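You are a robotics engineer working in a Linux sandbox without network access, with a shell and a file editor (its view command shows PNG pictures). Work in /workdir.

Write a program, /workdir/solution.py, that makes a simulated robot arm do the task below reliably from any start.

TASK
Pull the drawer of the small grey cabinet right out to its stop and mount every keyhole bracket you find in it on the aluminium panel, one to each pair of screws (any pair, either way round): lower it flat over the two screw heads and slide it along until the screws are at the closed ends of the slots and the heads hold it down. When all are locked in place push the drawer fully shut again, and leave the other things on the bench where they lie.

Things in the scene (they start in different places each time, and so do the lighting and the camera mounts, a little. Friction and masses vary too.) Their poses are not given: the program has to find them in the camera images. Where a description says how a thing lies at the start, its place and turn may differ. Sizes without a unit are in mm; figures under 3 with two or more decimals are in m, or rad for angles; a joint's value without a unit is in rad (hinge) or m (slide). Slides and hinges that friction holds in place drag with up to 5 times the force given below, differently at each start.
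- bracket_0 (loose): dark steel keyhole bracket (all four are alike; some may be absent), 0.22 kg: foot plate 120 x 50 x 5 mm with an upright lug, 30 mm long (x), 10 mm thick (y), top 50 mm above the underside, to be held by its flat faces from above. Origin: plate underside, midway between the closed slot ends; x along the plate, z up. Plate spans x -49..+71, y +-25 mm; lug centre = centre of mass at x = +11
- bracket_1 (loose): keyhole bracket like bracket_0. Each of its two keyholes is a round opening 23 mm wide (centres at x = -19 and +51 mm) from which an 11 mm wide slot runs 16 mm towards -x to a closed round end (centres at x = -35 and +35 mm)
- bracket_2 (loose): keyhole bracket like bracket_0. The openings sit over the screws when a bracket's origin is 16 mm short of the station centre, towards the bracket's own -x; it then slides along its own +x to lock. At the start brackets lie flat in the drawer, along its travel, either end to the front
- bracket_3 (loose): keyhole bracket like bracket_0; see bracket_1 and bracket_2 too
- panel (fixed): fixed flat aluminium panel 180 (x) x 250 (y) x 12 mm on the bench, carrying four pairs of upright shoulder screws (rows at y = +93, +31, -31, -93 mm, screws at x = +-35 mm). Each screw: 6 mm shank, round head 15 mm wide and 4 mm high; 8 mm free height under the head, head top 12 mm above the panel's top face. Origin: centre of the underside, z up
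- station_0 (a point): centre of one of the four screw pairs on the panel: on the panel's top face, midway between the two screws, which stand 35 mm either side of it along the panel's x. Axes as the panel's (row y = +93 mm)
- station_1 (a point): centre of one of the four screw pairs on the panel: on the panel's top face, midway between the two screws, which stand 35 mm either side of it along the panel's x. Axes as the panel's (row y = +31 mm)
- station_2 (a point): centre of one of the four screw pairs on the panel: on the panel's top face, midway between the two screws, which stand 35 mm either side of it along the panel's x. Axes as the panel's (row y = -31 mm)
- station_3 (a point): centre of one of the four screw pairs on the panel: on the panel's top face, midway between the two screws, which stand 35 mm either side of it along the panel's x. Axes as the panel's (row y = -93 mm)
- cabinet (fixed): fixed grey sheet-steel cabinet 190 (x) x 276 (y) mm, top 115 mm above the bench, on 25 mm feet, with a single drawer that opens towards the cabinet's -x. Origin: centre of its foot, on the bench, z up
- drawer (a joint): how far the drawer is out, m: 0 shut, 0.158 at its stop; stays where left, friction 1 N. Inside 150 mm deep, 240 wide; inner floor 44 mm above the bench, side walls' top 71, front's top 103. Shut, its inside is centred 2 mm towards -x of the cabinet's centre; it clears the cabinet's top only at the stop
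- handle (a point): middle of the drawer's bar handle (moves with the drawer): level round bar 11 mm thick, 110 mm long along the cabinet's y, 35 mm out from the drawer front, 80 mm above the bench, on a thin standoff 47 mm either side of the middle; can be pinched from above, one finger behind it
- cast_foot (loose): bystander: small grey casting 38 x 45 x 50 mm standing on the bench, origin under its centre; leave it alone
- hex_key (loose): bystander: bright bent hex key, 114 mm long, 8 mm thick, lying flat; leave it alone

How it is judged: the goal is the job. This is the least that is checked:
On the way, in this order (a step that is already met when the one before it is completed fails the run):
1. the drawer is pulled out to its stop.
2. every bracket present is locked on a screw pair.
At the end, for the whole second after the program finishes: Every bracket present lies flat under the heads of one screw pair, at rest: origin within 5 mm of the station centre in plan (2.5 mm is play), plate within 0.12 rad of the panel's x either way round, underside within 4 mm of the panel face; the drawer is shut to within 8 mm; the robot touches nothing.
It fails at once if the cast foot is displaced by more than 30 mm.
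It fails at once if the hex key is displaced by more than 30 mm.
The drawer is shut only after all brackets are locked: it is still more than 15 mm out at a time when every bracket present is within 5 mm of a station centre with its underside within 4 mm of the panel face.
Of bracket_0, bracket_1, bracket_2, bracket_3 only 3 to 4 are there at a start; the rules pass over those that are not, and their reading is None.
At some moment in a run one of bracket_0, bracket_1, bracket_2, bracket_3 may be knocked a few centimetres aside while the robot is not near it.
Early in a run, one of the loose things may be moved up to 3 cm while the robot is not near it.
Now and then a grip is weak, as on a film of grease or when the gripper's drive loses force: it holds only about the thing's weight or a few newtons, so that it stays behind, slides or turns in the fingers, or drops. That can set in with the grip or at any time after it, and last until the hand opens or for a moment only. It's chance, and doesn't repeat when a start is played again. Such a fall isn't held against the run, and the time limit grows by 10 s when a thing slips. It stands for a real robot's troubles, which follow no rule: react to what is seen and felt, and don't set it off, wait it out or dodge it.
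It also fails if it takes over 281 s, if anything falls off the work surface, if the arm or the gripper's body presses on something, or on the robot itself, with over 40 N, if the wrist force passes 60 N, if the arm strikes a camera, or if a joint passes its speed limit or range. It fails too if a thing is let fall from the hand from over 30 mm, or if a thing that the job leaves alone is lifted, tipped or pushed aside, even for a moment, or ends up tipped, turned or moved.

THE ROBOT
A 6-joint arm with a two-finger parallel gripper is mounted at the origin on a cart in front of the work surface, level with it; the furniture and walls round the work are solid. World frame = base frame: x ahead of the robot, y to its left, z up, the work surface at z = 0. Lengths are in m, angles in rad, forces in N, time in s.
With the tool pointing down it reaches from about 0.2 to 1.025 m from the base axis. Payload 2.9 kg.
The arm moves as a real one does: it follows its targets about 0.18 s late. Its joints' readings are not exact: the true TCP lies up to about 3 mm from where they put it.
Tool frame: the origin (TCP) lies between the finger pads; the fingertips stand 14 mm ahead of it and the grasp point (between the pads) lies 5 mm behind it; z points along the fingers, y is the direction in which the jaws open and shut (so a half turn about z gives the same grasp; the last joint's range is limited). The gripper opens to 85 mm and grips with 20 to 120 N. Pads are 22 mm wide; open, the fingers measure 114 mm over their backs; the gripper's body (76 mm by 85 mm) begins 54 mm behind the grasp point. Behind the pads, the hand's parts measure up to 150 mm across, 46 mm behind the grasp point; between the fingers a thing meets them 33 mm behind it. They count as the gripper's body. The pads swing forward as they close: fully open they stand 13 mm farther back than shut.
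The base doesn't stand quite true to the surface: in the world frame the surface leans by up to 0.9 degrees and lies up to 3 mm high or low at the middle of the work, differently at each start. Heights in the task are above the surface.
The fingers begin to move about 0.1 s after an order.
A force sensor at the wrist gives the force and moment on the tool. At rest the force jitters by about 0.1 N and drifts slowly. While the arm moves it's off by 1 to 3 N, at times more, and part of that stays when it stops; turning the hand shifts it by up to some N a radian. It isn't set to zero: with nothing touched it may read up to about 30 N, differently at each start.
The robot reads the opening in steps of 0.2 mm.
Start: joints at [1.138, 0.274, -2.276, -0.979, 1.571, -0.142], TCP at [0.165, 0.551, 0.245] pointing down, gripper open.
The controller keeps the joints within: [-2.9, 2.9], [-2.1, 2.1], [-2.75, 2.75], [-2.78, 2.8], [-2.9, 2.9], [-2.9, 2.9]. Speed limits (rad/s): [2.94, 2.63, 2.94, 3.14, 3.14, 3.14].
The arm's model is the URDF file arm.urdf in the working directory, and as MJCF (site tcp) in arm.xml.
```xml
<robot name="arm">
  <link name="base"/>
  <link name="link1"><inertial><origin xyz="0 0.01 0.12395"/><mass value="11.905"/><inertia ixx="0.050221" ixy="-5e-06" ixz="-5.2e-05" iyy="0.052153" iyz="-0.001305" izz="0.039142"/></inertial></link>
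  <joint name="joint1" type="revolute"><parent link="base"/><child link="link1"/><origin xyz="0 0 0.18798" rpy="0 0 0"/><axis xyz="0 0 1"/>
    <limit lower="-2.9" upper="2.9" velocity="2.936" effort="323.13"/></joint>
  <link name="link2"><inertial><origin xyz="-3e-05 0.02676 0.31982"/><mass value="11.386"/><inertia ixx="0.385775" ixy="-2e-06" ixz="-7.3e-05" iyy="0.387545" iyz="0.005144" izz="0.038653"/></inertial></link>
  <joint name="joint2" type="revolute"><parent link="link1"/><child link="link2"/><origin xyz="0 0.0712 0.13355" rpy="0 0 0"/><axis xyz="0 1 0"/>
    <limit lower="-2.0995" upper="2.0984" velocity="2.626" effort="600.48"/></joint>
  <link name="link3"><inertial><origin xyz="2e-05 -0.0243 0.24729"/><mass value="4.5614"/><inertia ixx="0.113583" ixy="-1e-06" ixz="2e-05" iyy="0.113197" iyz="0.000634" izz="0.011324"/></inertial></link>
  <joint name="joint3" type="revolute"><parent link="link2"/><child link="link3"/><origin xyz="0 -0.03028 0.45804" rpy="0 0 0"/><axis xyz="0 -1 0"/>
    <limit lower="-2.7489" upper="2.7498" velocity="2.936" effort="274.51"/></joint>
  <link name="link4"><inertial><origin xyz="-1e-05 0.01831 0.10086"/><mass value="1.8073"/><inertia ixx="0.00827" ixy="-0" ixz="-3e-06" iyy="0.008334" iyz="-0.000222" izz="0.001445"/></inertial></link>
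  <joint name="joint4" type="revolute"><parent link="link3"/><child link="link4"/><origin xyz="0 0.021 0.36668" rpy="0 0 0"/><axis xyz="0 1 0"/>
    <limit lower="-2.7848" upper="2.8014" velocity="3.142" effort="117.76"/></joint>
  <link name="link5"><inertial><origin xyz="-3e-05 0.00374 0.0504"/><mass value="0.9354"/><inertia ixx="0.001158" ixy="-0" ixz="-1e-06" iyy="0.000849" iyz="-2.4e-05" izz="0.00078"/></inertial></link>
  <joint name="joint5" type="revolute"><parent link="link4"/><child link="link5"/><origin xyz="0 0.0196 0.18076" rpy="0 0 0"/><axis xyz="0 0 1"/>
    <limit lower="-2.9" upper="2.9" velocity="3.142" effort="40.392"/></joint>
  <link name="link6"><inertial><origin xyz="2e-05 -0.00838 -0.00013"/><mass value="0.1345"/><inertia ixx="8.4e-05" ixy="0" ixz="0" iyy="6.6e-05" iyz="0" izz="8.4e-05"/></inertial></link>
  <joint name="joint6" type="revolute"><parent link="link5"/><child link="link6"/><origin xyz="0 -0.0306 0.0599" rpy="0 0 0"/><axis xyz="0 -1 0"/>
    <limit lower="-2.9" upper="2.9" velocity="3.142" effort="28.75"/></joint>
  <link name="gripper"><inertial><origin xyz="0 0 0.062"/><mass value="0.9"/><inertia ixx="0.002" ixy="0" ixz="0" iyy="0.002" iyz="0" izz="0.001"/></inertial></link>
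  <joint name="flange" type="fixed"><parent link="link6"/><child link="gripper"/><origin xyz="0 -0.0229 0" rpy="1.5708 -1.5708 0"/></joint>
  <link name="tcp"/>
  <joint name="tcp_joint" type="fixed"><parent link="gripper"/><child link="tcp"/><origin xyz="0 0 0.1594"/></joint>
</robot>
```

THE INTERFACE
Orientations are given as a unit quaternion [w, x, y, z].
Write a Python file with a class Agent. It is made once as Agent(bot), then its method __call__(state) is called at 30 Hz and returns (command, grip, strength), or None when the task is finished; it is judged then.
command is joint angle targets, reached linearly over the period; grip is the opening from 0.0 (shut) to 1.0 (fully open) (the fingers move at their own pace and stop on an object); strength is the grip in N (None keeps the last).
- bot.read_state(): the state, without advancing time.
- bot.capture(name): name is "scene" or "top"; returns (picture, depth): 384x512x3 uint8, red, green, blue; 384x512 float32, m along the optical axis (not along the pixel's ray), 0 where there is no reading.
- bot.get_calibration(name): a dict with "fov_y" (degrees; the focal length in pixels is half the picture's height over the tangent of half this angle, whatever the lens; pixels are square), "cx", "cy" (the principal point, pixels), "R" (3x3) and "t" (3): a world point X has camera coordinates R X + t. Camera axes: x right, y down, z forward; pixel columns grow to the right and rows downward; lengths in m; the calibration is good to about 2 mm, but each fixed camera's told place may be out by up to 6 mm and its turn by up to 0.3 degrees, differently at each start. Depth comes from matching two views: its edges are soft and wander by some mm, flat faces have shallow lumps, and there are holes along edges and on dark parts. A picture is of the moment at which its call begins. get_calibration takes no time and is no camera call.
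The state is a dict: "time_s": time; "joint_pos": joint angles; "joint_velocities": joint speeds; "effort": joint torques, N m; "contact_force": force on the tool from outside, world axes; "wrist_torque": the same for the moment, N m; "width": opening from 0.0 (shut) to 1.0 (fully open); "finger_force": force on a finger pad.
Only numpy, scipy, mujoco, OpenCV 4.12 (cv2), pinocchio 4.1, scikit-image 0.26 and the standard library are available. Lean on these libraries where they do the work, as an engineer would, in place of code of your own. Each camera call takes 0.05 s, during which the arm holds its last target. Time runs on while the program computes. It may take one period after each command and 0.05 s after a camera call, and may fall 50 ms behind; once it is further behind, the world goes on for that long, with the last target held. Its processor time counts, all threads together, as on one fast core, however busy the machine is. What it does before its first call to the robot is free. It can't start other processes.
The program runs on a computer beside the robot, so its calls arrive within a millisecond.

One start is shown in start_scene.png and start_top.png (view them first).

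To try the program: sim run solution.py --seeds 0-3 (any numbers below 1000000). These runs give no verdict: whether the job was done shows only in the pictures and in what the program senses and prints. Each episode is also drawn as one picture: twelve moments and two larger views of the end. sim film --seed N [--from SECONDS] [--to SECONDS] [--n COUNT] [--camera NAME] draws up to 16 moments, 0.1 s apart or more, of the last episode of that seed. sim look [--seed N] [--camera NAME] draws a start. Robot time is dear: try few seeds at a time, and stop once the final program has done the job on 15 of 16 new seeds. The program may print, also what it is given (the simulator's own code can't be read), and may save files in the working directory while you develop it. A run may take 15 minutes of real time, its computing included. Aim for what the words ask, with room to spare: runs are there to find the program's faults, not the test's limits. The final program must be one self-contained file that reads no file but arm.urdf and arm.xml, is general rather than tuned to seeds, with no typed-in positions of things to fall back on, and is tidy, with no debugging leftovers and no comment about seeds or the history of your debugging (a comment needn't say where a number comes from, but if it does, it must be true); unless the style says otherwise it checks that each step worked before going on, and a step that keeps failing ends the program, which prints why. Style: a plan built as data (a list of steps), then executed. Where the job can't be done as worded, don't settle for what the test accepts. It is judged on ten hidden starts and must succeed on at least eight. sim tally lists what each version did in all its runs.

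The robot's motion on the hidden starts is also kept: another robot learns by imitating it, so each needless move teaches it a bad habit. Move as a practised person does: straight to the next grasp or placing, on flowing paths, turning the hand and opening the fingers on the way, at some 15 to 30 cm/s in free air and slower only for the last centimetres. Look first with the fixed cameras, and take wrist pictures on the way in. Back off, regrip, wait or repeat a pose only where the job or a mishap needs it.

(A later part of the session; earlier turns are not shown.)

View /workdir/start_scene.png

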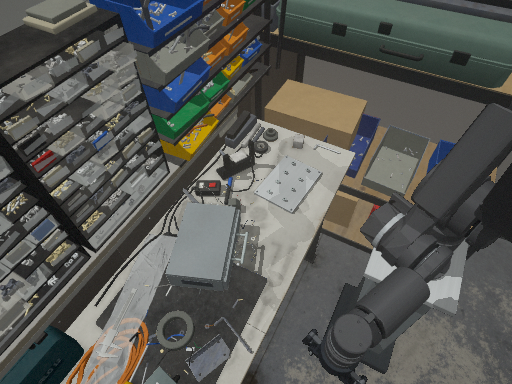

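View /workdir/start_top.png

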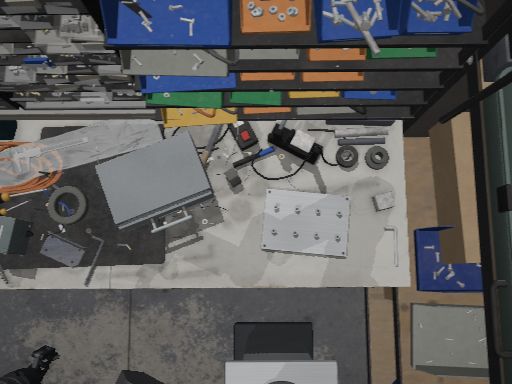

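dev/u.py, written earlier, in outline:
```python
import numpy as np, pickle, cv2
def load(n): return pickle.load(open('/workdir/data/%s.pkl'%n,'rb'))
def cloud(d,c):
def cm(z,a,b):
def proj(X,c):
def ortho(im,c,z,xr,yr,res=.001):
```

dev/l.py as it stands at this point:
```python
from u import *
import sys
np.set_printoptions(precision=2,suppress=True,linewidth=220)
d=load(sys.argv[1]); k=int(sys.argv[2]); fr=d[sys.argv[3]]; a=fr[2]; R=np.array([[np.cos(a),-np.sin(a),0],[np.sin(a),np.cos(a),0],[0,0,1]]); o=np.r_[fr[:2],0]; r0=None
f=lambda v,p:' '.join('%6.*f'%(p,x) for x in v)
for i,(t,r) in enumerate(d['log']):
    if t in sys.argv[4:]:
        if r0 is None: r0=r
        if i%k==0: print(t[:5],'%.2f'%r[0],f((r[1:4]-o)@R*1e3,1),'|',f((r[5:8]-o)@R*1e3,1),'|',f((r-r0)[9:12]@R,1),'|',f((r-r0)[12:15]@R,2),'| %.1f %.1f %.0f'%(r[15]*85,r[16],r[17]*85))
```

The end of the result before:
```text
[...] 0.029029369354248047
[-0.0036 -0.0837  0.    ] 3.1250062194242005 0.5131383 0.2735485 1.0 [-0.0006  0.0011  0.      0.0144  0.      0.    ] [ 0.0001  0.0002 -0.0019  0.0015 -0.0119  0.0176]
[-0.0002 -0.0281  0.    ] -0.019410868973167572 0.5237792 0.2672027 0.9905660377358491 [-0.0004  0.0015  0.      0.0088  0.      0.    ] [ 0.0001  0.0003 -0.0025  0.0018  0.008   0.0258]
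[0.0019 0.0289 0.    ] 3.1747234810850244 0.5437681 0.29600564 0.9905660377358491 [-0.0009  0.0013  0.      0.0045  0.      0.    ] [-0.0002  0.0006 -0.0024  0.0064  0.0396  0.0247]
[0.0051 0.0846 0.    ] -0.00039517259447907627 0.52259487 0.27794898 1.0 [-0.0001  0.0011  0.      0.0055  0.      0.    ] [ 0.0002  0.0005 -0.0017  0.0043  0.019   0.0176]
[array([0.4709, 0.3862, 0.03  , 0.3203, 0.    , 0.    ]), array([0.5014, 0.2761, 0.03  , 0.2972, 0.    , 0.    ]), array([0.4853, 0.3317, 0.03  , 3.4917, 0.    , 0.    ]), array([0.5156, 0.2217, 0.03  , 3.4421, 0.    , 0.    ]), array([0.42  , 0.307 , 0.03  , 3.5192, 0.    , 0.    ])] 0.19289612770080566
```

```bash
cd /workdir; cat > src/b.py <<'E'

    def in_drawer(self, bracket):
        return (abs(local(self.drawer, bracket)[:2]) < DRAWER_HALF).all()

    def bracket_on(self, station):
        """The bracket whose keyholes are on this station's screws, if any."""
        for bracket in search_brackets(self.top, station, np.array([0.018, 0.006])):
            if on_screws(bracket, station):
                return bracket
        return None

    def all_brackets(self):
        """Every upright bracket in sight, wherever it lies and however it leans."""
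        def score(pose):
            return bracket_score(self.top, pose) + bracket_score(self.side, pose)

        found = []
        bench = make_pose([*(self.low + self.high)[:2] / 2, 0.03], 0.0)
        for flat in search_brackets(self.top, bench, (self.high - self.low)[:2] / 2):
            ray = self.top.position - flat[:3]
            pose = max((moved(flat, ray / ray[2] * rise) for rise in np.arange(-0.034, 0.07, 0.002)), key=score)
            pose = climb(score, climb(score, pose, IN_SPACE), IN_SPACE)
            if shows_bracket(self.top, pose) and shows_bracket(self.side, pose):
                found.append(self.settled(pose))
        return found

    def settled(self, bracket):
        """A bracket that lies flat on a known surface is fitted more exactly on that surface."""
        for level in (0.0, PANEL_TOP, self.drawer[2]):
            if abs(bracket[2] - level) < 0.005 and np.hypot(*bracket[4:]) < 0.07:
                return fit_flat_bracket(self.top, make_pose([*bracket[:2], level], bracket[3]))
        return bracket


def slide_left(bracket, station):
    """How far the bracket has to go along its own x to be at the station's centre."""
    return local(bracket, station)[0] + LUG_LOCKED


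def on_screws(bracket, station):
    across, up = local(station, bracket)[1:]
    return (abs(across) < 0.006 and abs(up) < 0.003 and abs(wrap(bracket[3] - station[3])) < 0.15
            and -0.005 < slide_left(bracket, station) < SLOT + 0.008)


def is_locked(bracket, station):
    return on_screws(bracket, station) and slide_left(bracket, station) < PLAY


# ---------------------------------------------------------------- motion

Leg = namedtuple("Leg", "poses speed")
Box = namedtuple("Box", "frame half top")
METRIC = np.array([1.0, 1.0, 1.0, 0.13, 0.2, 0.2])      # m of path that a unit of each coordinate counts for


def line(start, end, speed):
    count = int(np.linalg.norm((end - start) * METRIC) / 0.001) + 3
    return Leg(np.linspace(start, end, count)[1:], speed)


def headroom(poses, outline, boxes):
    """TCP heights at which `outline`, the lowest points of hand and load, passes well over the boxes."""
    points = np.array([place(at_height(pose, 0.0), outline) for pose in poses])
    heights = []
    for box in boxes:
        gap = np.linalg.norm((abs(local(box.frame, points)[..., :2]) - box.half).clip(0), axis=-1)
        heights.append((box.top + 0.02 - 2 * gap - points[..., 2]).max(1))
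    return np.max(heights, axis=0)


def arch(start, end, outline, boxes):
    """Legs that rise from `start`, curve over the boxes and come straight down to `end`."""
    t = np.linspace(0.0, 1.0, 61)
    ease, bulge = (3 - 2 * t) * t * t, 3 * t * (1 - t)
    poses = start + np.outer(ease, end - start)
    needed = headroom(poses, outline, boxes)
    first, last = max(start[2], needed[0]), max(end[2], needed[-1])
    base = first + ease * (last - first)
    height = max(min(0.035, apart(start, end) / 2), ((needed - base)[1:-1] / bulge[1:-1]).max())
    poses[:, 2] = base + height * bulge
    return [line(start, poses[0], FAST), Leg(poses[1:], FAST), line(poses[-1], end, NEAR)]


def schedule(start, legs):
    """Poses along the legs and the times at which to be there, within speed and acceleration."""
    poses = np.vstack([start] + [leg.poses for leg in legs])
    speed = np.concatenate([[0.0]] + [np.full(len(leg.poses), leg.speed) for leg in legs])
    distinct = np.r_[True, np.linalg.norm(np.diff(poses, axis=0), axis=1) > 1e-7]
    poses, speed = poses[distinct], speed[distinct]
    steps = np.diff(poses, axis=0) * METRIC
    length = np.linalg.norm(steps, axis=1)
    bend = np.linalg.norm(np.diff(steps / length[:, None], axis=0), axis=1) * 2 / (length[1:] + length[:-1])
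    speed[1:-1] = np.minimum(speed[1:-1], np.sqrt(1.5 * ACCELERATION / (bend + 1e-6)))
    speed[-1] = 0.0
    gain = 2 * ACCELERATION * np.r_[0.0, np.cumsum(length)]
    squared = np.minimum.accumulate(speed ** 2 - gain) + gain
    speed = np.sqrt((np.minimum.accumulate((squared + gain)[::-1])[::-1] - gain).clip(0))
    return poses, np.r_[0.0, np.cumsum(2 * length / (speed[1:] + speed[:-1] + 1e-4))]


class Arm:
    """Hand poses in, joint targets out. Its motions are generators that yield once per period."""

    def __init__(self):
        self.model = mujoco.MjModel.from_xml_path(
            "arm.xml" if os.path.exists("arm.xml") else os.path.join(os.path.dirname(__file__), "arm.xml"))
        self.data = mujoco.MjData(self.model)
        self.opening = FULL_OPENING
        self.give = np.zeros(3)

    def start(self, state, lean, origin):
        self.lean, self.origin = lean, origin
        self.joints = np.array(state["joint_pos"])
        position, rotation = self.forward(self.joints)
        self.target = make_pose(position, np.arctan2(rotation[1, 0], rotation[0, 0]))
        self.force_zero = np.array(state["contact_force"])
        self.sense(state)

    def forward(self, joints):
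        self.data.qpos[:] = joints
        mujoco.mj_kinematics(self.model, self.data)
        tcp = self.data.site("tcp")
        return (tcp.xpos - self.origin) @ self.lean, self.lean.T @ tcp.xmat.reshape(3, 3)

    def inverse(self, pose):
        wanted = axes(pose) * [1, -1, -1]
        joints, jacobian = self.joints.copy(), np.zeros((6, 6))
        for _ in range(3):
            position, rotation = self.forward(joints)
            turn = Rotation.from_matrix(wanted @ rotation.T).as_rotvec()
            mujoco.mj_comPos(self.model, self.data)
            mujoco.mj_jacSite(self.model, self.data, jacobian[:3], jacobian[3:], self.model.site("tcp").id)
            joints += np.linalg.solve(jacobian, np.r_[self.lean @ (pose[:3] - position), self.lean @ turn])
        low, high = self.model.jnt_range.T
        return joints.clip(low + 0.012, high - 0.012)

    def sense(self, state):
        self.time = state["time_s"]
        self.pose = np.r_[self.forward(state["joint_pos"])[0], self.target[3:]]
        self.force = state["contact_force"] - self.force_zero
        self.moment = np.array(state["wrist_torque"])
        self.width = state["width"] * FULL_OPENING
        self.pad_force = state["finger_force"]

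    def command(self):
        felt = self.force - self.force.clip(-3.0, 3.0)
        self.give += 0.6 * (COMPLIANCE * felt - self.give)
        self.joints = self.inverse(moved(self.target, self.give))
        return self.joints, self.opening / FULL_OPENING, STRENGTH

    def wait(self, seconds, until=lambda: False):
        end = self.time + seconds
        while self.time < end and not until():
            yield

    def follow(self, legs, until=lambda: False, in_air=False, linger=0.0):
        """Runs along the legs; stops and returns True as soon as `until` holds.

        `linger` lets the lagging arm arrive. In the air the force reading's drift is followed.
        """
        poses, times = schedule(self.target, legs)
        clock, period = 0.0, 1 / 30
        while clock < times[-1] + linger:
            clock, before = clock + period, self.time
            self.target = np.array([np.interp(clock, times, column) for column in poses.T])
            yield
            period = min(self.time - before, 0.06)
            if in_air:
                self.force_zero += 0.08 * self.force.clip(-1.5, 1.5)
            if until():
                self.target = self.pose
                return True
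            if np.linalg.norm(self.force) > (BUMP_FORCE if in_air and clock > 0.5 else 2 * BUMP_FORCE):
                self.target = self.pose
                raise Mishap(f"the hand ran into something ({np.linalg.norm(self.force):.0f} N)")
        return False

    def straight(self, end, speed, **options):
        return (yield from self.follow([line(self.target, end, speed)], **options))

    def open_to(self, opening):
        self.opening = opening
        yield from self.wait(0.8, lambda: abs(self.width - opening) < 0.004)


# ---------------------------------------------------------------- the job

Step = namedtuple("Step", "action arguments", defaults=[()])
HANDLE_OPENING, LUG_OPENING = 0.026, 0.032


class Job:
    """The state of the work, the plan that follows from it, and the steps."""

    def __init__(self, arm, scene):
        self.arm, self.scene = arm, scene
        self.pulled = self.shut = self.finished = False
        self.count = 0                  # brackets present
        self.loose = []                 # poses of the brackets still to mount, in order
        self.locked = {}                # station number -> pose of its bracket
        self.hand_at_lock = {}          # station number -> pose of the hand as it let go
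        self.held = None                # pose in which the bracket in the hand was grasped
        self.hold = 0.0                 # height of the TCP above that bracket's underside
        # What to add to a place as the cameras see it to get there with the hand; learnt by touch.
        self.drawer_offset = np.zeros(3)
        self.panel_offset = None

    # ---- plans

    def plan(self):
        """The steps that can be laid down from what is known now."""
        if not self.pulled:
            return [Step(self.hook_handle), Step(self.pull_drawer), Step(self.count_brackets)]
        steps = []
        for number, seated in self.assign_stations():
            steps += [Step(self.reach_bracket), Step(self.grasp_bracket)]
            steps += [] if seated else [Step(self.lower_over_screws, (number,))]
            steps += [Step(self.slide_home, (number,)), Step(self.release_bracket)]
        if not self.shut:
            steps += [Step(self.reach_drawer_front), Step(self.inspect_panel), Step(self.push_drawer)]
        return steps + [Step(self.withdraw), Step(self.inspect_panel), Step(self.finish)]

    def recovery_plan(self):
        return [Step(self.free_hand)] + ([Step(self.take_stock)] if self.pulled else [])

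    def assign_stations(self):
        """(station, already on its screws) for each loose bracket; the far stations are filled first."""
        seats = [self.seat_of(bracket) for bracket in self.loose]
        free = [n for n in range(len(ROWS)) if n not in self.locked and n not in seats][:seats.count(None)]
        return [(free.pop(), False) if seat is None else (seat, True) for seat in seats]

    def seat_of(self, bracket):
        return next((n for n, station in enumerate(self.scene.stations) if on_screws(bracket, station)), None)

    # ---- shared pieces

    def route(self, end):
        """Legs to `end` that clear the furniture and the other brackets."""
        scene = self.scene
        drawer = scene.drawer if self.pulled and not self.shut else along(scene.drawer, TRAVEL * X)
        front = along(drawer, (FRONT_X + 0.01) * X)
        boxes = [Box(along(scene.cabinet, 0.008 * X), CABINET_SIZE / 2 - (0.008, 0.0), CABINET_TOP),
                 Box(drawer, DRAWER_HALF + 0.01, WALL_TOP),
                 Box(front, (0.008, CABINET_SIZE[1] / 2), FRONT_TOP),
                 Box(scene.panel, (0.05, 0.11), PANEL_TOP + HEAD_HEIGHT)]
        boxes += [Box(b, (0.017, 0.008), b[2] + LUG_TOP) for b in [*self.loose, *self.locked.values()]]
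        half, drop = (np.array([PAD / 2, LUG_OPENING / 2 + FINGER]), FINGERTIP)
        if self.held is not None:
            half, drop = PLATE_HALF, self.hold
        outline = grid((-1, -1), (1, 1), -drop, 0.5).reshape(-1, 3) * [*half, 1.0]
        return arch(self.arm.target, end, outline, boxes)

    def offset_at(self, pose):
        if self.panel_offset is None or apart(pose, self.scene.drawer) < apart(pose, self.scene.panel):
            return self.drawer_offset
        return self.panel_offset

    def check_held(self):
        if self.arm.width < LUG / 2:
            self.held = None
            raise Mishap("the bracket has slipped out of the fingers")

    # ---- opening the drawer

    def hook_handle(self):
        """Puts the fingers either side of the bar and closes them on it with a little play."""
        arm, scene = self.arm, self.scene
        out = 0.0 if arm.opening == FULL_OPENING else scene.drawer_out()
        handle = facing(turned(along(scene.cabinet, HANDLE - out * X), np.pi / 2), arm.target[3])
        above = at_height(handle, FRONT_TOP + FINGERTIP + 0.006)
        arm.opening = HANDLE_OPENING
        if (yield from arm.follow(self.route(above) + [line(above, handle, SLOW)], in_air=True,
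                                  until=lambda: arm.force[2] > 6.0)):
            raise Mishap("a finger came down on the handle or the drawer front")
        yield from arm.open_to(BAR + 0.003)

    def pull_drawer(self):
        arm, cabinet = self.arm, self.scene.cabinet
        inward = axes(cabinet)[:, 0]
        stop = np.r_[place(cabinet, HANDLE - TRAVEL * X), arm.target[3:]]

        def way_left():
            bar = arm.pose[:3] + inward * (arm.width - BAR) / 2
            return (bar - stop[:3]) @ inward

        slow_from = moved(stop, min(0.006, way_left()) * inward)
        legs = [line(arm.target, slow_from, NEAR), line(slow_from, moved(stop, -0.02 * inward), TOUCH)]
        stopped = yield from arm.follow(legs, until=lambda: way_left() < 0.014 and arm.force @ inward > 11.0)
        if not stopped:
            raise Mishap("the drawer's stop was not felt")
        self.drawer_offset = way_left() * inward
        self.pulled = True

    def count_brackets(self):
        self.arm.opening = HANDLE_OPENING
        yield
        self.scene.top.shoot()
        self.loose = self.scene.brackets_in_drawer()
        self.count = len(self.loose)
        yield from self.arm.open_to(HANDLE_OPENING)
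        if self.count < 3:
            raise Mishap(f"only {self.count} brackets are to be seen in the drawer")

    # ---- mounting a bracket

    def reach_bracket(self):
        """Brings the open fingers round the next lug, with a last look at it on the way."""
        arm, scene, bracket = self.arm, self.scene, self.loose[0]
        beside_wall = 0.065 < abs(local(scene.drawer, bracket)[1]) < DRAWER_HALF[1]
        self.hold = 0.045 if beside_wall else 0.038
        grasp = moved(along(bracket, self.hold * Z), self.offset_at(bracket))
        grasp = facing(grasp, np.arctan2(grasp[1], grasp[0]))
        above = along(grasp, (LUG_TOP + FINGERTIP + 0.006 - self.hold) * Z)
        look_due = apart(arm.pose, bracket) > 0.25

        def landed():
            nonlocal look_due
            if look_due and apart(arm.pose, bracket) < 0.19:
                look_due = False
                scene.top.shoot()
                if not shows_bracket(scene.top, bracket):
                    raise Mishap("the bracket has moved")
            return arm.force[2] > 6.0 and apart(arm.pose, grasp) < 0.02

        arm.opening = LUG_OPENING
        if (yield from arm.follow(self.route(above) + [line(above, grasp, SLOW)], landed, in_air=True, linger=0.1)):
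            raise Mishap("a finger came down on something beside the lug")

    def grasp_bracket(self):
        """Closes evenly; which pad meets the lug first, and how early, shows how far out the aim was."""
        arm = self.arm
        lengthwise, across, _ = axes(arm.target).T
        untouched, first_touch, lean = (arm.width, arm.moment), None, 0.0
        end = arm.time + 1.5
        while arm.time < end and arm.pad_force < STRENGTH / 2 and arm.width > LUG / 2:
            arm.opening = max(0.0, arm.opening - 0.0016)
            yield
            if arm.pad_force < 0.05 and first_touch is None:
                untouched = arm.width, arm.moment
            elif first_touch is None:
                first_touch = (arm.width + untouched[0]) / 2
            if first_touch is not None and arm.width > LUG:
                lean += (arm.moment - untouched[1]) @ lengthwise
        arm.opening = 0.0
        yield from arm.wait(0.5, lambda: arm.width < LUG + 0.001)
        if not abs(arm.width - LUG) < 0.003:
            raise Mishap(f"the fingers closed to {arm.width * 1000:.0f} mm, not on a lug")
        self.held = self.loose.pop(0)
        if first_touch is not None and self.held[2] == self.scene.drawer[2]:
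            lug = arm.pose[:3] + across * np.sign(lean) * (first_touch - LUG) / 2
            self.drawer_offset = self.drawer_offset + across * ((lug - self.held[:3] - self.drawer_offset) @ across)
        self.learn_from_last_bracket()

    def learn_from_last_bracket(self):
        """The panel is in plain view now: where the last bracket lies shows where the hand really was."""
        if not self.hand_at_lock:
            return
        number, hand = self.hand_at_lock.popitem()
        self.scene.top.shoot()
        seen = fit_flat_bracket(self.scene.top, self.locked[number])
        if shows_bracket(self.scene.top, seen):
            across = axes(seen)[:, 1]
            self.panel_offset = self.panel_offset + across * ((hand[:3] - seen[:3] - self.panel_offset) @ across)

    def locked_pose(self, number):
        """Pose of the held bracket once locked on a station, turned no more than it has to be."""
        return along(facing(self.scene.stations[number], self.held[3]), LUG_LOCKED * X)

    def lower_over_screws(self, number):
        """Carries the bracket over and lowers it to the panel, feeling for the heads if it lands on them."""
        arm = self.arm
        offset = self.offset_at(self.scene.panel)
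        seen = along(self.locked_pose(number), (-SLOT + 0.0005, 0.0, self.hold))
        aim = facing(moved(seen, offset), arm.target[3])

        def touched():
            self.check_held()
            return arm.force[2] > 3.0 and apart(arm.pose, aim) < 0.015 and arm.pose[2] < aim[2] + 0.04

        for shift in FEELING_PATTERN:
            seat = along(aim, (*shift, 0.0))
            above = moved(seat, (HEAD_HEIGHT + 0.004) * Z)
            if any(shift):
                lifted = at_height(arm.target, above[2])
                legs = [line(arm.target, lifted, SLOW), line(lifted, above, SLOW / 2)]
            else:
                legs = self.route(above)
            legs.append(line(above, moved(seat, -0.007 * Z), TOUCH))
            if not (yield from arm.follow(legs, touched, in_air=not any(shift))):
                raise Mishap("the panel was not felt under the bracket")
            height = arm.pose[2] - aim[2]
            if height < HEAD_HEIGHT / 2:
                self.panel_offset = offset + (seat - aim)[:3] + height * Z
                return
            if height > HEAD_HEIGHT + 0.004:
                raise Mishap("the bracket met something above the screw heads")
        raise Mishap("the keyholes would not go over the screw heads")

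    def slide_home(self, number):
        """Slides just clear of the panel until the screws are felt at the closed ends of the slots."""
        arm = self.arm
        locked = self.locked_pose(number)
        forward = axes(locked)[:, 0]
        home = facing(at_height(moved(locked, self.offset_at(locked)), arm.pose[2] + 0.0012), arm.target[3])
        start = at_height(arm.target, home[2])

        def beyond():
            return (arm.pose - home)[:3] @ forward

        def stopped():
            self.check_held()
            return -arm.force @ forward > (5.0 if beyond() > -0.004 else 12.0) + 0.6 * abs(arm.force[2])

        arm.target = start
        if not (yield from arm.straight(moved(home, 0.012 * forward), TOUCH, until=stopped)):
            raise Mishap("the ends of the slots were not felt")
        if beyond() < -0.004:
            raise Mishap(f"the bracket stuck {-beyond() * 1000:.0f} mm short")
        self.locked[number] = along(locked, PLAY * X)
        self.hand_at_lock = {number: arm.pose}
        self.panel_offset = self.offset_at(locked)
        self.held = None

    def release_bracket(self):
        """Lets go and, while the fingers open, looks where the next bracket lies now."""
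        self.arm.opening = LUG_OPENING
        yield
        if self.loose:
            self.scene.top.shoot()
        yield from self.arm.open_to(LUG_OPENING)
        if self.loose and self.scene.in_drawer(self.loose[0]):
            found = self.scene.brackets_in_drawer()
            if len(found) != len(self.loose):
                raise Mishap(f"{len(found)} brackets are to be seen in the drawer, not {len(self.loose)}")
            self.loose = found

    # ---- shutting the drawer

    def pushing_pose(self, out):
        """The fingers' edges against the drawer front, beside the handle on the panel's side."""
        cabinet = self.scene.cabinet
        side = np.sign(local(cabinet, self.scene.panel)[1])
        pose = along(cabinet, (FRONT_X - out - PAD / 2, side * 0.1, FRONT_TOP - 0.005))
        return facing(moved(pose, self.drawer_offset), self.arm.target[3])

    def reach_drawer_front(self):
        yield from self.arm.follow(self.route(self.pushing_pose(TRAVEL + 0.012)), in_air=True)

    def inspect_panel(self):
        yield
        scene = self.scene
        scene.top.shoot()
        for number, expected in self.locked.items():
            seen = fit_flat_bracket(scene.top, expected)
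            if not (shows_bracket(scene.top, seen) and is_locked(seen, scene.stations[number])):
                raise Mishap("a mounted bracket does not look locked")
        if not self.shut and scene.brackets_in_drawer():
            raise Mishap("there is still a bracket in the drawer")

    def push_drawer(self):
        arm = self.arm
        inward = axes(self.scene.cabinet)[:, 0]
        met, slow_from, shut, beyond = map(self.pushing_pose, (TRAVEL - 0.008, 0.004, 0.0, -0.012))

        def stopped():
            return (shut - arm.pose)[:3] @ inward < 0.005 and -arm.force @ inward > 11.0

        legs = [line(arm.target, met, SLOW), line(met, slow_from, NEAR), line(slow_from, beyond, TOUCH)]
        if not (yield from arm.follow(legs, stopped)):
            raise Mishap("the drawer was not felt to shut")
        self.shut = True

    def withdraw(self):
        arm = self.arm
        away = moved(arm.target, 0.04 * Z - 0.04 * axes(self.scene.cabinet)[:, 0])
        yield from arm.straight(away, NEAR, in_air=True, linger=0.2)

    def finish(self):
        self.finished = True
        yield

    # ---- after a mishap

    def free_hand(self):
        arm = self.arm
        yield from arm.open_to(LUG_OPENING if self.pulled else HANDLE_OPENING)
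        self.held = None
        yield from arm.straight(at_height(arm.target, max(arm.target[2], 0.14)), NEAR, in_air=True)

    def take_stock(self):
        arm, scene = self.arm, self.scene
        middle = (scene.drawer + scene.panel)[:2]
        clear = make_pose([*0.36 * middle / np.linalg.norm(middle), 0.33], arm.target[3])
        yield from arm.straight(clear, FAST, in_air=True, linger=0.2)
        scene.top.shoot()
        scene.side.shoot()
        found = scene.all_brackets()
        if not max(self.count, 3) <= len(found) <= len(ROWS):
            raise Mishap(f"{len(found)} brackets are to be seen")
        self.count, self.hand_at_lock = len(found), {}
        self.locked = {n: b for n, station in enumerate(scene.stations) for b in found if is_locked(b, station)}
        self.loose = sorted((b for b in found if not any(b is other for other in self.locked.values())),
                            key=lambda b: apart(b, scene.panel))


FEELING_PATTERN = 0.004 * np.array([(0, 0), (0, 1), (0, -1), (1, 0), (-1, 0)])


class Agent:
    def __init__(self, bot):
        self.bot = bot
        self.arm = Arm()
        self.work = None

    def __call__(self, state):
        if self.work is None:
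            self.work = self.execute(state)
        else:
            self.arm.sense(state)
        try:
            next(self.work)
        except StopIteration:
            return None
        return self.arm.command()

    def execute(self, state):
        try:
            scene = Scene(self.bot)
        except Mishap as mishap:
            print(f"Giving up: {mishap}.")
            return
        self.arm.start(state, scene.lean, scene.origin)
        job, steps, failures = Job(self.arm, scene), deque(), Counter()
        while not job.finished:
            steps = steps or deque(job.plan())
            step = steps.popleft()
            try:
                yield from step.action(*step.arguments)
            except Mishap as mishap:
                name = step.action.__name__
                failures[name] += 1
                print(f"{self.arm.time:.1f} s, {name}: {mishap}.")
                if failures[name] >= MAX_TRIES:
                    print(f"Giving up: {name} has failed {MAX_TRIES} times.")
                    return
                steps = deque(job.recovery_plan())
        print(f"Done: {len(job.locked)} brackets locked and the drawer shut.")
E
cat > dev/wrap.py <<'E'

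# ---- dev instrumentation
import pickle, functools
np.set_printoptions(precision=1,suppress=True,linewidth=200)
REC=dict(log=[],pics={},cal={}); TAG=['']
def _w(name):
    f=getattr(Job,name)
    @functools.wraps(f)
    def g(self,*a):
        TAG[0]=name; REC['job']=self
        try: yield from f(self,*a)
        finally:
            A=self.arm; s=''
            if name in('pull_drawer','grasp_bracket'): s='doff %s poff %s w %.1f'%(self.drawer_offset*1e3,None if self.panel_offset is None else self.panel_offset*1e3,A.width*1e3)
            if name=='lower_over_screws': s='poff %s h %.1f'%(None if self.panel_offset is None else self.panel_offset*1e3,(A.pose[2]-self.hold-PANEL_TOP)*1e3)
            if name=='slide_home' and a[0] in self.locked: s='end %s'%(local(self.locked[a[0]],A.pose[:3]-self.panel_offset)*1e3)
            if name=='push_drawer': s='end %s'%(local(self.pushing_pose(0),A.pose)*1e3)
            if name in('take_stock','count_brackets'): s='locked %s loose %s'%(list(self.locked),[list(map(int,np.r_[b[:3]*1e3,np.degrees(b[3:])].round())) for b in self.loose])
            if name=='inspect_panel' and self.shut:
                for n,e in self.locked.items():
                    b=fit_flat_bracket(self.scene.top,e); s+=' %d:%s %.0fdeg q%.2f'%(n,-local(along(b,-LUG_LOCKED*X),self.scene.stations[n])[:2]*1e3,np.degrees(wrap(b[3]-e[3])),(self.scene.top.contrast(b,EDGES)>.1).mean())
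            if s and VERBOSE or name=='inspect_panel' and s: print('  [%.1f %s] %s'%(A.time,name,s))
    setattr(Job,name,g)
import inspect as _i
for _n,_f in list(vars(Job).items()):
    if _i.isgeneratorfunction(_f): _w(_n)
VERBOSE=True
def FAULT(ag,st,r): return r
class _Bot:
    def __init__(s,b): s.b=b; s.t=0
    def capture(s,n):
        r=s.b.capture(n); REC['pics'].setdefault('%.1f'%s.t,{})[n]=r; return r
    def get_calibration(s,n): REC['cal'][n]=s.b.get_calibration(n); return REC['cal'][n]
    def read_state(s): return s.b.read_state()
_A=Agent
class Agent(_A):
    def __init__(s,bot): super().__init__(_Bot(bot)); s.saved=False
    def save(s):
        j=REC['job']; k=int(abs(REC['cal']['top']['t'][0])*1e7)%100000
        d={a:b for a,b in REC.items() if a!='job'}; d['cab']=j.scene.cabinet[[0,1,3]]; d['panel']=j.scene.panel[[0,1,3]]
        pickle.dump(d,open('/workdir/data/r%d.pkl'%k,'wb')); P={}
        for t,r in REC['log']: P[t]=max(P.get(t,0),int(np.linalg.norm(r[9:12])))
        print('  r%d'%k,{a:b for a,b in P.items() if b>12},'q3min %.3f'%min(r[20] for t,r in REC['log']))
    def __call__(s,st):
        s.bot.t=st['time_s']
        try: r=super().__call__(st)
        except Exception: s.save(); raise
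        if r is None: s.save(); return r
        a=s.arm; r=FAULT(s,st,r)
        REC['log'].append((TAG[0],np.r_[st['time_s'],a.target[:4],a.pose[:4],a.force,st['wrist_torque'],st['width'],st['finger_force'],r[1],r[0],st['joint_pos']]))
        if np.linalg.norm(a.force)>55 and not s.saved: s.saved=True; s.save()
        return r
E
cat > dev/mk.sh <<'E'
cd /workdir; cat src/a.py src/b.py > solution.py; cat solution.py dev/wrap.py > dbg.py
E
cat > dev/pl.py <<'E'
from u import *
import sys
d=load(sys.argv[1]); a0,b0=map(float,sys.argv[2:4]); S=[(g,r) for g,r in d['log'] if a0<=r[0]<=b0]; L=np.array([r for g,r in S]); fr=d[sys.argv[4] if len(sys.argv)>4 else 'panel']; a=fr[2]
R=np.array([[np.cos(a),-np.sin(a),0],[np.sin(a),np.cos(a),0],[0,0,1]]); t=L[:,0]
plot(t,[('speed',np.linalg.norm(np.gradient(L[:,5:8],t,axis=0),axis=1)*1e3),('z',L[:,[3,7]].T*1e3),('F',(L[:,9:12]@R).T),('M',((L[:,12:15]-L[0,12:15])@R).T),('w,pad',[L[:,15].clip(0,.5)*85,L[:,16]])],'/workdir/pics/a.png',tags=[g[:9] for g,r in S])
E
sh dev/mk.sh; sim run dbg.py --seeds 3
```

```text
seed 3: stopped at 50.04 s: the force at the wrist passed 60 N (50.04 s, 0.49 s of it while the program computed)
  peaks (forces smoothed over 0.04 s; joint_speed as a share of its limit): {'wrist_N': 60.85, 'joint_speed': 0.57}
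  printed:
      [5.4 pull_drawer] doff [0.7 0.2 0. ] poff None w 14.0
      [5.5 count_brackets] locked [] loose [[519, 221, 44, 197, 0, 0], [505, 275, 44, 17, 0, 0], [488, 330, 44, 200, 0, 0], [475, 384, 44, 18, 0, 0]]
      [8.6 grasp_bracket] doff [0.7 0.3 0. ] poff None w 9.3
      [12.1 lower_over_screws] poff [0.7 0.3 0.2] h 0.2
      [13.8 slide_home] end [ 0.7 -0.5 47.9]
      [17.8 grasp_bracket] doff [0.7 0.3 0. ] poff [1.1 3.  0.2] w 9.5
      [21.4 lower_over_screws] poff [ 1.1  3.  -0.1] h -0.1
    22.9 s, slide_home: the hand ran into something (47 N).
      [25.8 take_stock] locked [2, 3] loose [[488, 330, 44, 200, 0, 0], [475, 384, 44, 18, 0, 0]]
      [29.3 grasp_bracket] doff [0.5 0.8 0. ] poff [ 1.1  3.  -0.1] w 9.5
      [32.8 lower_over_screws] poff [ 1.1  3.  -0.4] h -0.4
      [34.5 slide_home] end [ 1.6  0.2 40.6]
      [38.4 grasp_bracket] doff [0.5 0.8 0. ] poff [ 1.3  4.  -0.4] w 9.5
      [42.0 lower_over_screws] poff [ 1.3  4.  -0.7] h -0.7
    43.4 s, slide_home: the hand ran into something (50 N).
      r89359 {'count_brackets': 26, 'slide_home': 41, 'release_bracket': 36, 'free_hand': 64} q3min -2.715
      [46.1 take_stock] locked [0, 1, 2, 3] loose []
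      [50.0 push_drawer] end [0.7 0.1 0.9]
    50.0 s, withdraw: the hand ran into something (69 N).
seed 3 drawn, picture: /workdir/pics/film_10_3.png
1 run
```

```bash
cd /workdir; python3 dev/pl.py r89359 3 24; python3 dev/l.py r89359 1 panel lower_over_screws slide_home release_bracket free_hand | awk '($2>11.9&&$2<12.6)||($2>13.5&&$2<14.2)||($2>22.3&&$2<23.2)';  python3 dev/l.py r89359 1 cab pull_drawer count_brackets grasp_bracket | awk '($2>5.1&&$2<9)'
```

View /workdir/pics/a.png

```text
lower 11.91    5.1  -92.6   56.3 |    5.1  -92.6   59.2 |    1.2   -0.1   -1.7 |  -0.07  -0.18   0.03 | 9.3 24.6 0
lower 11.94    5.1  -92.6   55.9 |    5.1  -92.7   58.8 |    1.0    0.5   -1.7 |  -0.06  -0.19   0.02 | 9.3 24.6 0
lower 11.97    5.1  -92.6   55.4 |    5.1  -92.7   58.3 |    0.8    0.1   -2.0 |  -0.07  -0.18   0.03 | 9.3 24.6 0
lower 12.01    5.1  -92.6   54.9 |    5.1  -92.7   57.8 |    0.9   -0.0   -2.1 |  -0.07  -0.19   0.02 | 9.3 24.6 0
lower 12.04    5.1  -92.6   54.5 |    5.1  -92.7   57.4 |   -0.1    0.2   -0.8 |  -0.00  -0.05   0.02 | 9.3 24.8 0
slide 12.07    5.2  -92.8   58.4 |    5.4  -92.8   57.2 |   -3.1    0.4   19.5 |   0.06   0.49   0.04 | 9.3 27.6 0
slide 12.11    5.0  -92.8   58.4 |    5.9  -92.9   57.3 |   -2.8    0.6   19.4 |   0.05   0.53   0.04 | 9.3 27.5 0
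slide 12.14    4.7  -92.8   58.4 |    6.2  -93.0   57.3 |   -4.0    1.0   28.2 |   0.14   0.80   0.04 | 9.3 28.8 0
slide 12.18    4.5  -92.8   58.4 |    6.4  -93.1   57.3 |   -3.1    0.6   21.9 |   0.05   0.64   0.03 | 9.3 27.9 0
slide 12.21    4.1  -92.8   58.4 |    6.4  -93.0   57.3 |   -3.1    0.7   22.2 |   0.06   0.62   0.04 | 9.3 28.0 0
slide 12.24    3.6  -92.8   58.4 |    6.4  -93.0   57.2 |   -2.9    0.6   22.0 |   0.06   0.59   0.04 | 9.3 27.9 0
slide 12.28    3.1  -92.8   58.4 |    6.4  -93.1   57.3 |   -2.9    0.7   22.0 |   0.07   0.60   0.04 | 9.3 27.9 0
slide 12.31    2.6  -92.8   58.4 |    6.4  -93.1   57.2 |   -2.9    0.7   22.0 |   0.06   0.61   0.03 | 9.3 27.9 0
slide 12.34    2.2  -92.8   58.4 |    6.4  -93.1   57.3 |   -3.0    0.6   22.0 |   0.08   0.60   0.03 | 9.3 27.9 0
slide 12.38    1.7  -92.8   58.4 |    6.3  -93.0   57.2 |   -3.0    0.7   22.0 |   0.08   0.61   0.04 | 9.3 27.9 0
slide 12.41    1.2  -92.8   58.4 |    6.3  -93.1   57.2 |   -2.9    0.6   22.0 |   0.06   0.60   0.04 | 9.3 27.9 0
slide 12.44    0.8  -92.8   58.4 |    6.3  -93.1   57.2 |   -2.9    0.7   21.9 |   0.08   0.60  -0.00 | 9.3 27.9 0
slide 12.47    0.3  -92.7   58.4 |    6.4  -93.1   57.3 |   -3.0    0.7   21.9 |   0.08   0.58  -0.04 | 9.3 27.9 0
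slide 12.51   -0.2  -92.7   58.4 |    6.3  -93.1   57.2 |    4.5    0.3   21.6 |  -0.05  -0.79  -0.02 | 9.3 27.8 0
slide 12.54   -0.6  -92.7   58.4 |    6.1  -93.1   57.2 |    5.5    1.2   26.8 |   0.13  -0.98   0.02 | 9.3 28.6 0
slide 12.57   -1.1  -92.7   58.4 |    5.8  -93.2   57.3 |    4.6    0.6   19.7 |   0.00  -0.77   0.03 | 9.3 27.7 0
slide 13.51  -14.2  -92.7   58.4 |  -10.3  -92.0   59.0 |    2.3    5.0   -2.3 |   1.02  -0.39   0.13 | 9.3 24.8 0
slide 13.54  -14.7  -92.7   58.4 |  -10.9  -92.1   59.1 |    1.7    4.8   -2.8 |   1.09  -0.41   0.14 | 9.3 24.8 0
slide 13.57  -15.1  -92.7   58.4 |  -11.3  -92.0   59.2 |    1.9    5.2   -2.9 |   1.14  -0.41   0.13 | 9.3 24.8 0
slide 13.61  -15.6  -92.7   58.4 |  -11.8  -92.1   59.3 |    2.1    5.2   -3.0 |   1.17  -0.41   0.13 | 9.3 24.8 0
slide 13.64  -16.1  -92.6   58.4 |  -12.3  -92.1   59.5 |    2.5    5.4   -2.2 |   1.18  -0.41   0.14 | 9.3 24.8 0
slide 13.68  -16.6  -92.6   58.4 |  -12.7  -92.1   59.6 |    2.1    5.4   -2.3 |   1.21  -0.41   0.14 | 9.3 24.8 0
slide 13.71  -17.0  -92.6   58.4 |  -13.0  -92.1   59.8 |    2.0    5.5   -2.3 |   1.20  -0.41   0.14 | 9.3 24.8 0
slide 13.74  -17.5  -92.6   58.4 |  -13.4  -92.0   59.9 |    5.0    5.4   -3.4 |   1.25  -1.07   0.12 | 9.3 24.7 0
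relea 13.78  -13.6  -92.1   60.2 |  -13.6  -92.1   60.2 |   19.4    6.6  -16.4 |   1.38  -3.64   0.09 | 9.3 24.1 32
relea 13.81  -13.6  -92.1   60.2 |  -13.8  -92.1   60.3 |   27.7    6.9  -26.1 |   1.38  -5.08   0.05 | 9.3 24.0 32
relea 13.89  -13.6  -92.1   60.2 |  -13.9  -92.2   60.5 |   -0.7   -1.5    1.0 |  -0.14  -0.08   0.03 | 10.6 0.0 32
relea 13.93  -13.6  -92.1   60.2 |  -13.9  -92.2   60.5 |    0.4    0.4    0.7 |  -0.03  -0.15   0.03 | 15.1 0.0 32
relea 13.96  -13.6  -92.1   60.2 |  -13.9  -92.2   60.5 |    0.7   -0.1    0.9 |  -0.06  -0.18   0.03 | 20.0 0.0 32
relea 13.99  -13.6  -92.1   60.2 |  -13.9  -92.2   60.4 |    0.9   -0.4    1.4 |  -0.08  -0.21   0.02 | 25.0 0.0 32
slide 22.32    8.9  -27.9   51.1 |    5.4  -29.2   49.8 |   -4.6    4.3   19.5 |   0.49   0.65   0.08 | 9.5 28.1 0
slide 22.36    9.4  -27.9   51.1 |    5.6  -29.2   49.9 |   -3.8    4.6   16.6 |   0.54   0.47   0.06 | 9.5 27.7 0
slide 22.39    9.9  -27.9   51.1 |    6.0  -29.2   49.9 |   -3.6    4.7   15.5 |   0.59   0.43   0.06 | 9.5 27.5 0
slide 22.43   10.3  -27.9   51.1 |    6.4  -29.3   49.8 |   -2.9    4.9   16.7 |   0.69   0.34   0.06 | 9.5 27.6 0
slide 22.46   10.8  -27.9   51.1 |    6.9  -29.4   49.8 |   -2.6    4.6   16.8 |   0.58   0.19   0.05 | 9.5 27.7 0
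slide 22.49   11.3  -27.9   51.1 |    7.5  -29.5   49.8 |   -2.7    3.6   16.3 |   0.40   0.29   0.07 | 9.5 27.6 0
slide 22.52   11.7  -27.9   51.1 |    8.2  -29.5   49.8 |   -3.3    3.8   18.7 |   0.53   0.52   0.12 | 9.5 27.9 0
slide 22.56   12.2  -27.9   51.1 |    8.7  -29.6   49.8 |   -4.4    6.6   20.4 |   0.97   0.70   0.12 | 9.5 28.2 0
slide 22.59   12.7  -27.9   51.1 |    9.3  -29.7   49.8 |   -5.1    7.6   23.5 |   1.21   0.86   0.12 | 9.5 28.7 0
slide 22.62   13.2  -27.9   51.1 |    9.9  -29.7   49.8 |   -5.4    7.2   25.7 |   1.07   0.92   0.12 | 9.5 29.0 0
slide 22.66   13.6  -27.9   51.1 |   10.4  -29.7   49.8 |   -6.4    8.9   29.8 |   1.35   1.09   0.13 | 9.5 29.6 0
slide 22.69   14.1  -27.9   51.1 |   10.9  -29.7   49.7 |   -7.4    9.5   34.3 |   1.48   1.23   0.13 | 9.5 30.2 0
slide 22.73   14.6  -27.9   51.1 |   11.3  -29.8   49.7 |   -6.6   10.1   30.8 |   1.57   1.16   0.12 | 9.5 29.8 0
slide 22.76   15.0  -27.9   51.1 |   11.7  -29.8   49.8 |   -6.2   10.8   28.7 |   1.64   1.09   0.13 | 9.5 29.5 0
slide 22.79   15.5  -27.9   51.1 |   12.0  -29.8   49.8 |   -7.7   10.9   26.0 |   1.71   1.35   0.13 | 9.5 29.1 0
slide 22.82   16.0  -27.9   51.1 |   12.2  -29.8   49.8 |  -15.7   12.0   30.2 |   1.94   2.68   0.15 | 9.5 29.7 0
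slide 22.86   16.4  -27.9   51.1 |   12.3  -29.8   49.8 |  -19.9   11.7   32.1 |   1.86   3.42   0.16 | 9.5 30.1 0
slide 22.89   16.9  -27.9   51.1 |   12.3  -29.8   49.7 |  -22.0    8.6   32.1 |   1.25   3.70   0.16 | 9.5 30.0 0
free_ 22.93   12.4  -29.6   49.7 |   12.4  -29.6   49.7 |  -26.4    6.1   35.9 |   0.81   4.48   0.16 | 9.5 30.5 32
free_ 22.96   12.4  -29.6   49.7 |   12.5  -29.6   49.7 |  -30.1    5.2   38.8 |   0.69   5.13   0.17 | 9.5 30.9 32
free_ 22.99   12.4  -29.6   49.7 |   12.5  -29.6   49.7 |  -30.2    5.7   35.2 |   0.79   5.19   0.17 | 9.5 30.6 32
free_ 23.02   12.4  -29.6   49.7 |   12.5  -29.7   49.7 |  -29.3    5.8   34.6 |   0.78   5.00   0.17 | 9.5 30.5 32
free_ 23.06   12.4  -29.6   49.7 |   12.6  -29.7   49.7 |    0.3   -0.5    1.5 |  -0.11  -0.16   0.03 | 13.0 0.0 32
free_ 23.09   12.4  -29.6   49.7 |   12.7  -29.7   49.7 |    1.0   -0.2    0.8 |  -0.09  -0.20   0.02 | 17.8 0.0 32
free_ 23.12   12.4  -29.6   49.7 |   12.7  -29.7   49.7 |    1.0    0.2    0.3 |  -0.05  -0.19   0.02 | 22.7 0.0 32
free_ 23.16   12.4  -29.6   49.7 |   12.9  -29.7   50.0 |    1.2    0.0    0.5 |  -0.05  -0.19   0.03 | 27.6 0.0 32
free_ 23.19   12.4  -29.6   50.3 |   13.2  -29.8   50.3 |    1.1    0.2    0.7 |  -0.06  -0.20   0.03 | 31.4 0.0 32
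pull_ 5.12 -291.2    0.0   80.0 | -285.7   -1.0   80.9 |    5.4   -2.4   -2.8 |  -0.44  -0.81  -0.02 | 14.0 2.3 14
pull_ 5.16 -291.7    0.0   80.0 | -286.1   -0.9   80.9 |    5.3   -2.4   -2.6 |  -0.45  -0.80  -0.02 | 14.0 2.3 14
pull_ 5.19 -292.1   -0.0   80.0 | -286.6   -0.9   80.9 |    5.2   -2.0   -2.3 |  -0.45  -0.80  -0.01 | 14.0 2.3 14
pull_ 5.22 -292.6    0.0   80.0 | -287.1   -1.0   80.9 |    4.9   -2.6   -2.4 |  -0.45  -0.80  -0.02 | 14.0 2.3 14
pull_ 5.26 -293.1   -0.0   80.0 | -287.5   -1.0   80.9 |    5.4   -2.4   -2.4 |  -0.45  -0.80  -0.02 | 14.0 2.3 14
pull_ 5.29 -293.5    0.0   80.0 | -288.0   -0.9   80.9 |    5.3   -2.1   -2.8 |  -0.45  -0.80  -0.02 | 14.0 2.3 14
pull_ 5.33 -294.0    0.0   80.0 | -288.4   -0.9   80.9 |    5.3   -2.5   -2.3 |  -0.47  -0.80  -0.02 | 14.0 2.3 14
count 5.36 -288.8   -0.9   81.0 | -288.8   -0.9   81.0 |   15.8   -2.4   -6.0 |  -0.49  -2.66  -0.01 | 14.0 7.5 26
count 5.39 -288.8   -0.9   81.0 | -288.9   -0.9   81.1 |   22.0   -2.2  -13.9 |  -0.44  -3.74  -0.01 | 14.0 10.6 26
count 5.47 -288.8   -0.9   81.0 | -289.2   -0.9   81.0 |    3.3   -0.6   -3.3 |  -0.19  -0.52  -0.00 | 15.5 1.6 26
count 5.51 -288.8   -0.9   81.0 | -289.4   -1.0   80.7 |    0.2   -0.2    0.1 |  -0.03   0.01   0.00 | 20.0 0.0 26
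grasp 7.97 -158.6  -84.0   89.0 | -158.9  -83.8   91.0 |   -0.1    0.8    0.1 |  -0.01   0.01   0.07 | 32.0 0.0 30
grasp 8.01 -158.6  -84.0   89.0 | -159.0  -83.8   89.9 |    0.1    0.4    0.3 |  -0.01   0.00   0.07 | 32.0 0.0 29
grasp 8.04 -158.6  -84.0   89.0 | -159.1  -83.9   89.2 |    0.1    0.4    0.3 |  -0.00   0.00   0.08 | 32.0 0.0 27
grasp 8.07 -158.6  -84.0   89.0 | -159.1  -83.9   88.8 |    0.3    0.2    0.4 |  -0.01   0.01   0.06 | 32.0 0.0 26
grasp 8.11 -158.6  -84.0   89.0 | -159.1  -83.9   88.7 |    0.1    0.3    0.5 |  -0.00   0.01   0.07 | 30.6 0.0 24
grasp 8.14 -158.6  -84.0   89.0 | -158.9  -83.9   88.8 |   -0.0    0.4    0.4 |  -0.01   0.01   0.06 | 28.9 0.0 22
grasp 8.18 -158.6  -84.0   89.0 | -158.8  -83.9   88.9 |    0.1    0.1    0.2 |  -0.02   0.01   0.07 | 27.4 0.0 21
grasp 8.21 -158.6  -84.0   89.0 | -158.8  -83.9   89.0 |   -0.2    0.2    0.1 |  -0.01   0.01   0.07 | 25.7 0.0 19
grasp 8.24 -158.6  -84.0   89.0 | -158.7  -83.9   89.0 |    0.1    0.4    0.2 |  -0.02   0.01   0.06 | 24.2 0.0 18
grasp 8.28 -158.6  -84.0   89.0 | -158.7  -83.9   89.1 |    0.0    0.5    0.3 |  -0.01   0.00   0.07 | 22.7 0.0 16
grasp 8.31 -158.6  -84.0   89.0 | -158.6  -83.9   89.1 |    0.1    0.4    0.4 |  -0.02   0.01   0.07 | 21.0 0.0 14
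grasp 8.34 -158.6  -84.0   89.0 | -158.6  -83.9   89.1 |    0.1    0.2    0.3 |  -0.01   0.01   0.06 | 19.5 0.0 13
grasp 8.38 -158.6  -84.0   89.0 | -158.6  -83.9   89.2 |    0.1    0.0    0.3 |  -0.02   0.01   0.07 | 17.8 0.0 11
grasp 8.41 -158.6  -84.0   89.0 | -158.6  -83.9   89.1 |    0.1    0.3    0.3 |  -0.00   0.01   0.06 | 16.3 0.0 10
grasp 8.44 -158.6  -84.0   89.0 | -158.5  -83.9   89.2 |    0.1    0.3    0.2 |  -0.01   0.01   0.07 | 14.6 0.0 8
grasp 8.47 -158.6  -84.0   89.0 | -158.5  -83.9   89.2 |    0.1    0.4    0.4 |  -0.00   0.02   0.07 | 13.0 0.0 6
grasp 8.51 -158.6  -84.0   89.0 | -158.5  -83.9   89.2 |    0.1    0.2    0.1 |  -0.01   0.01   0.06 | 11.3 0.0 5
grasp 8.54 -158.6  -84.0   89.0 | -158.5  -83.9   89.2 |    0.2    0.9    1.8 |   0.14  -0.01   0.07 | 9.8 4.4 3
```

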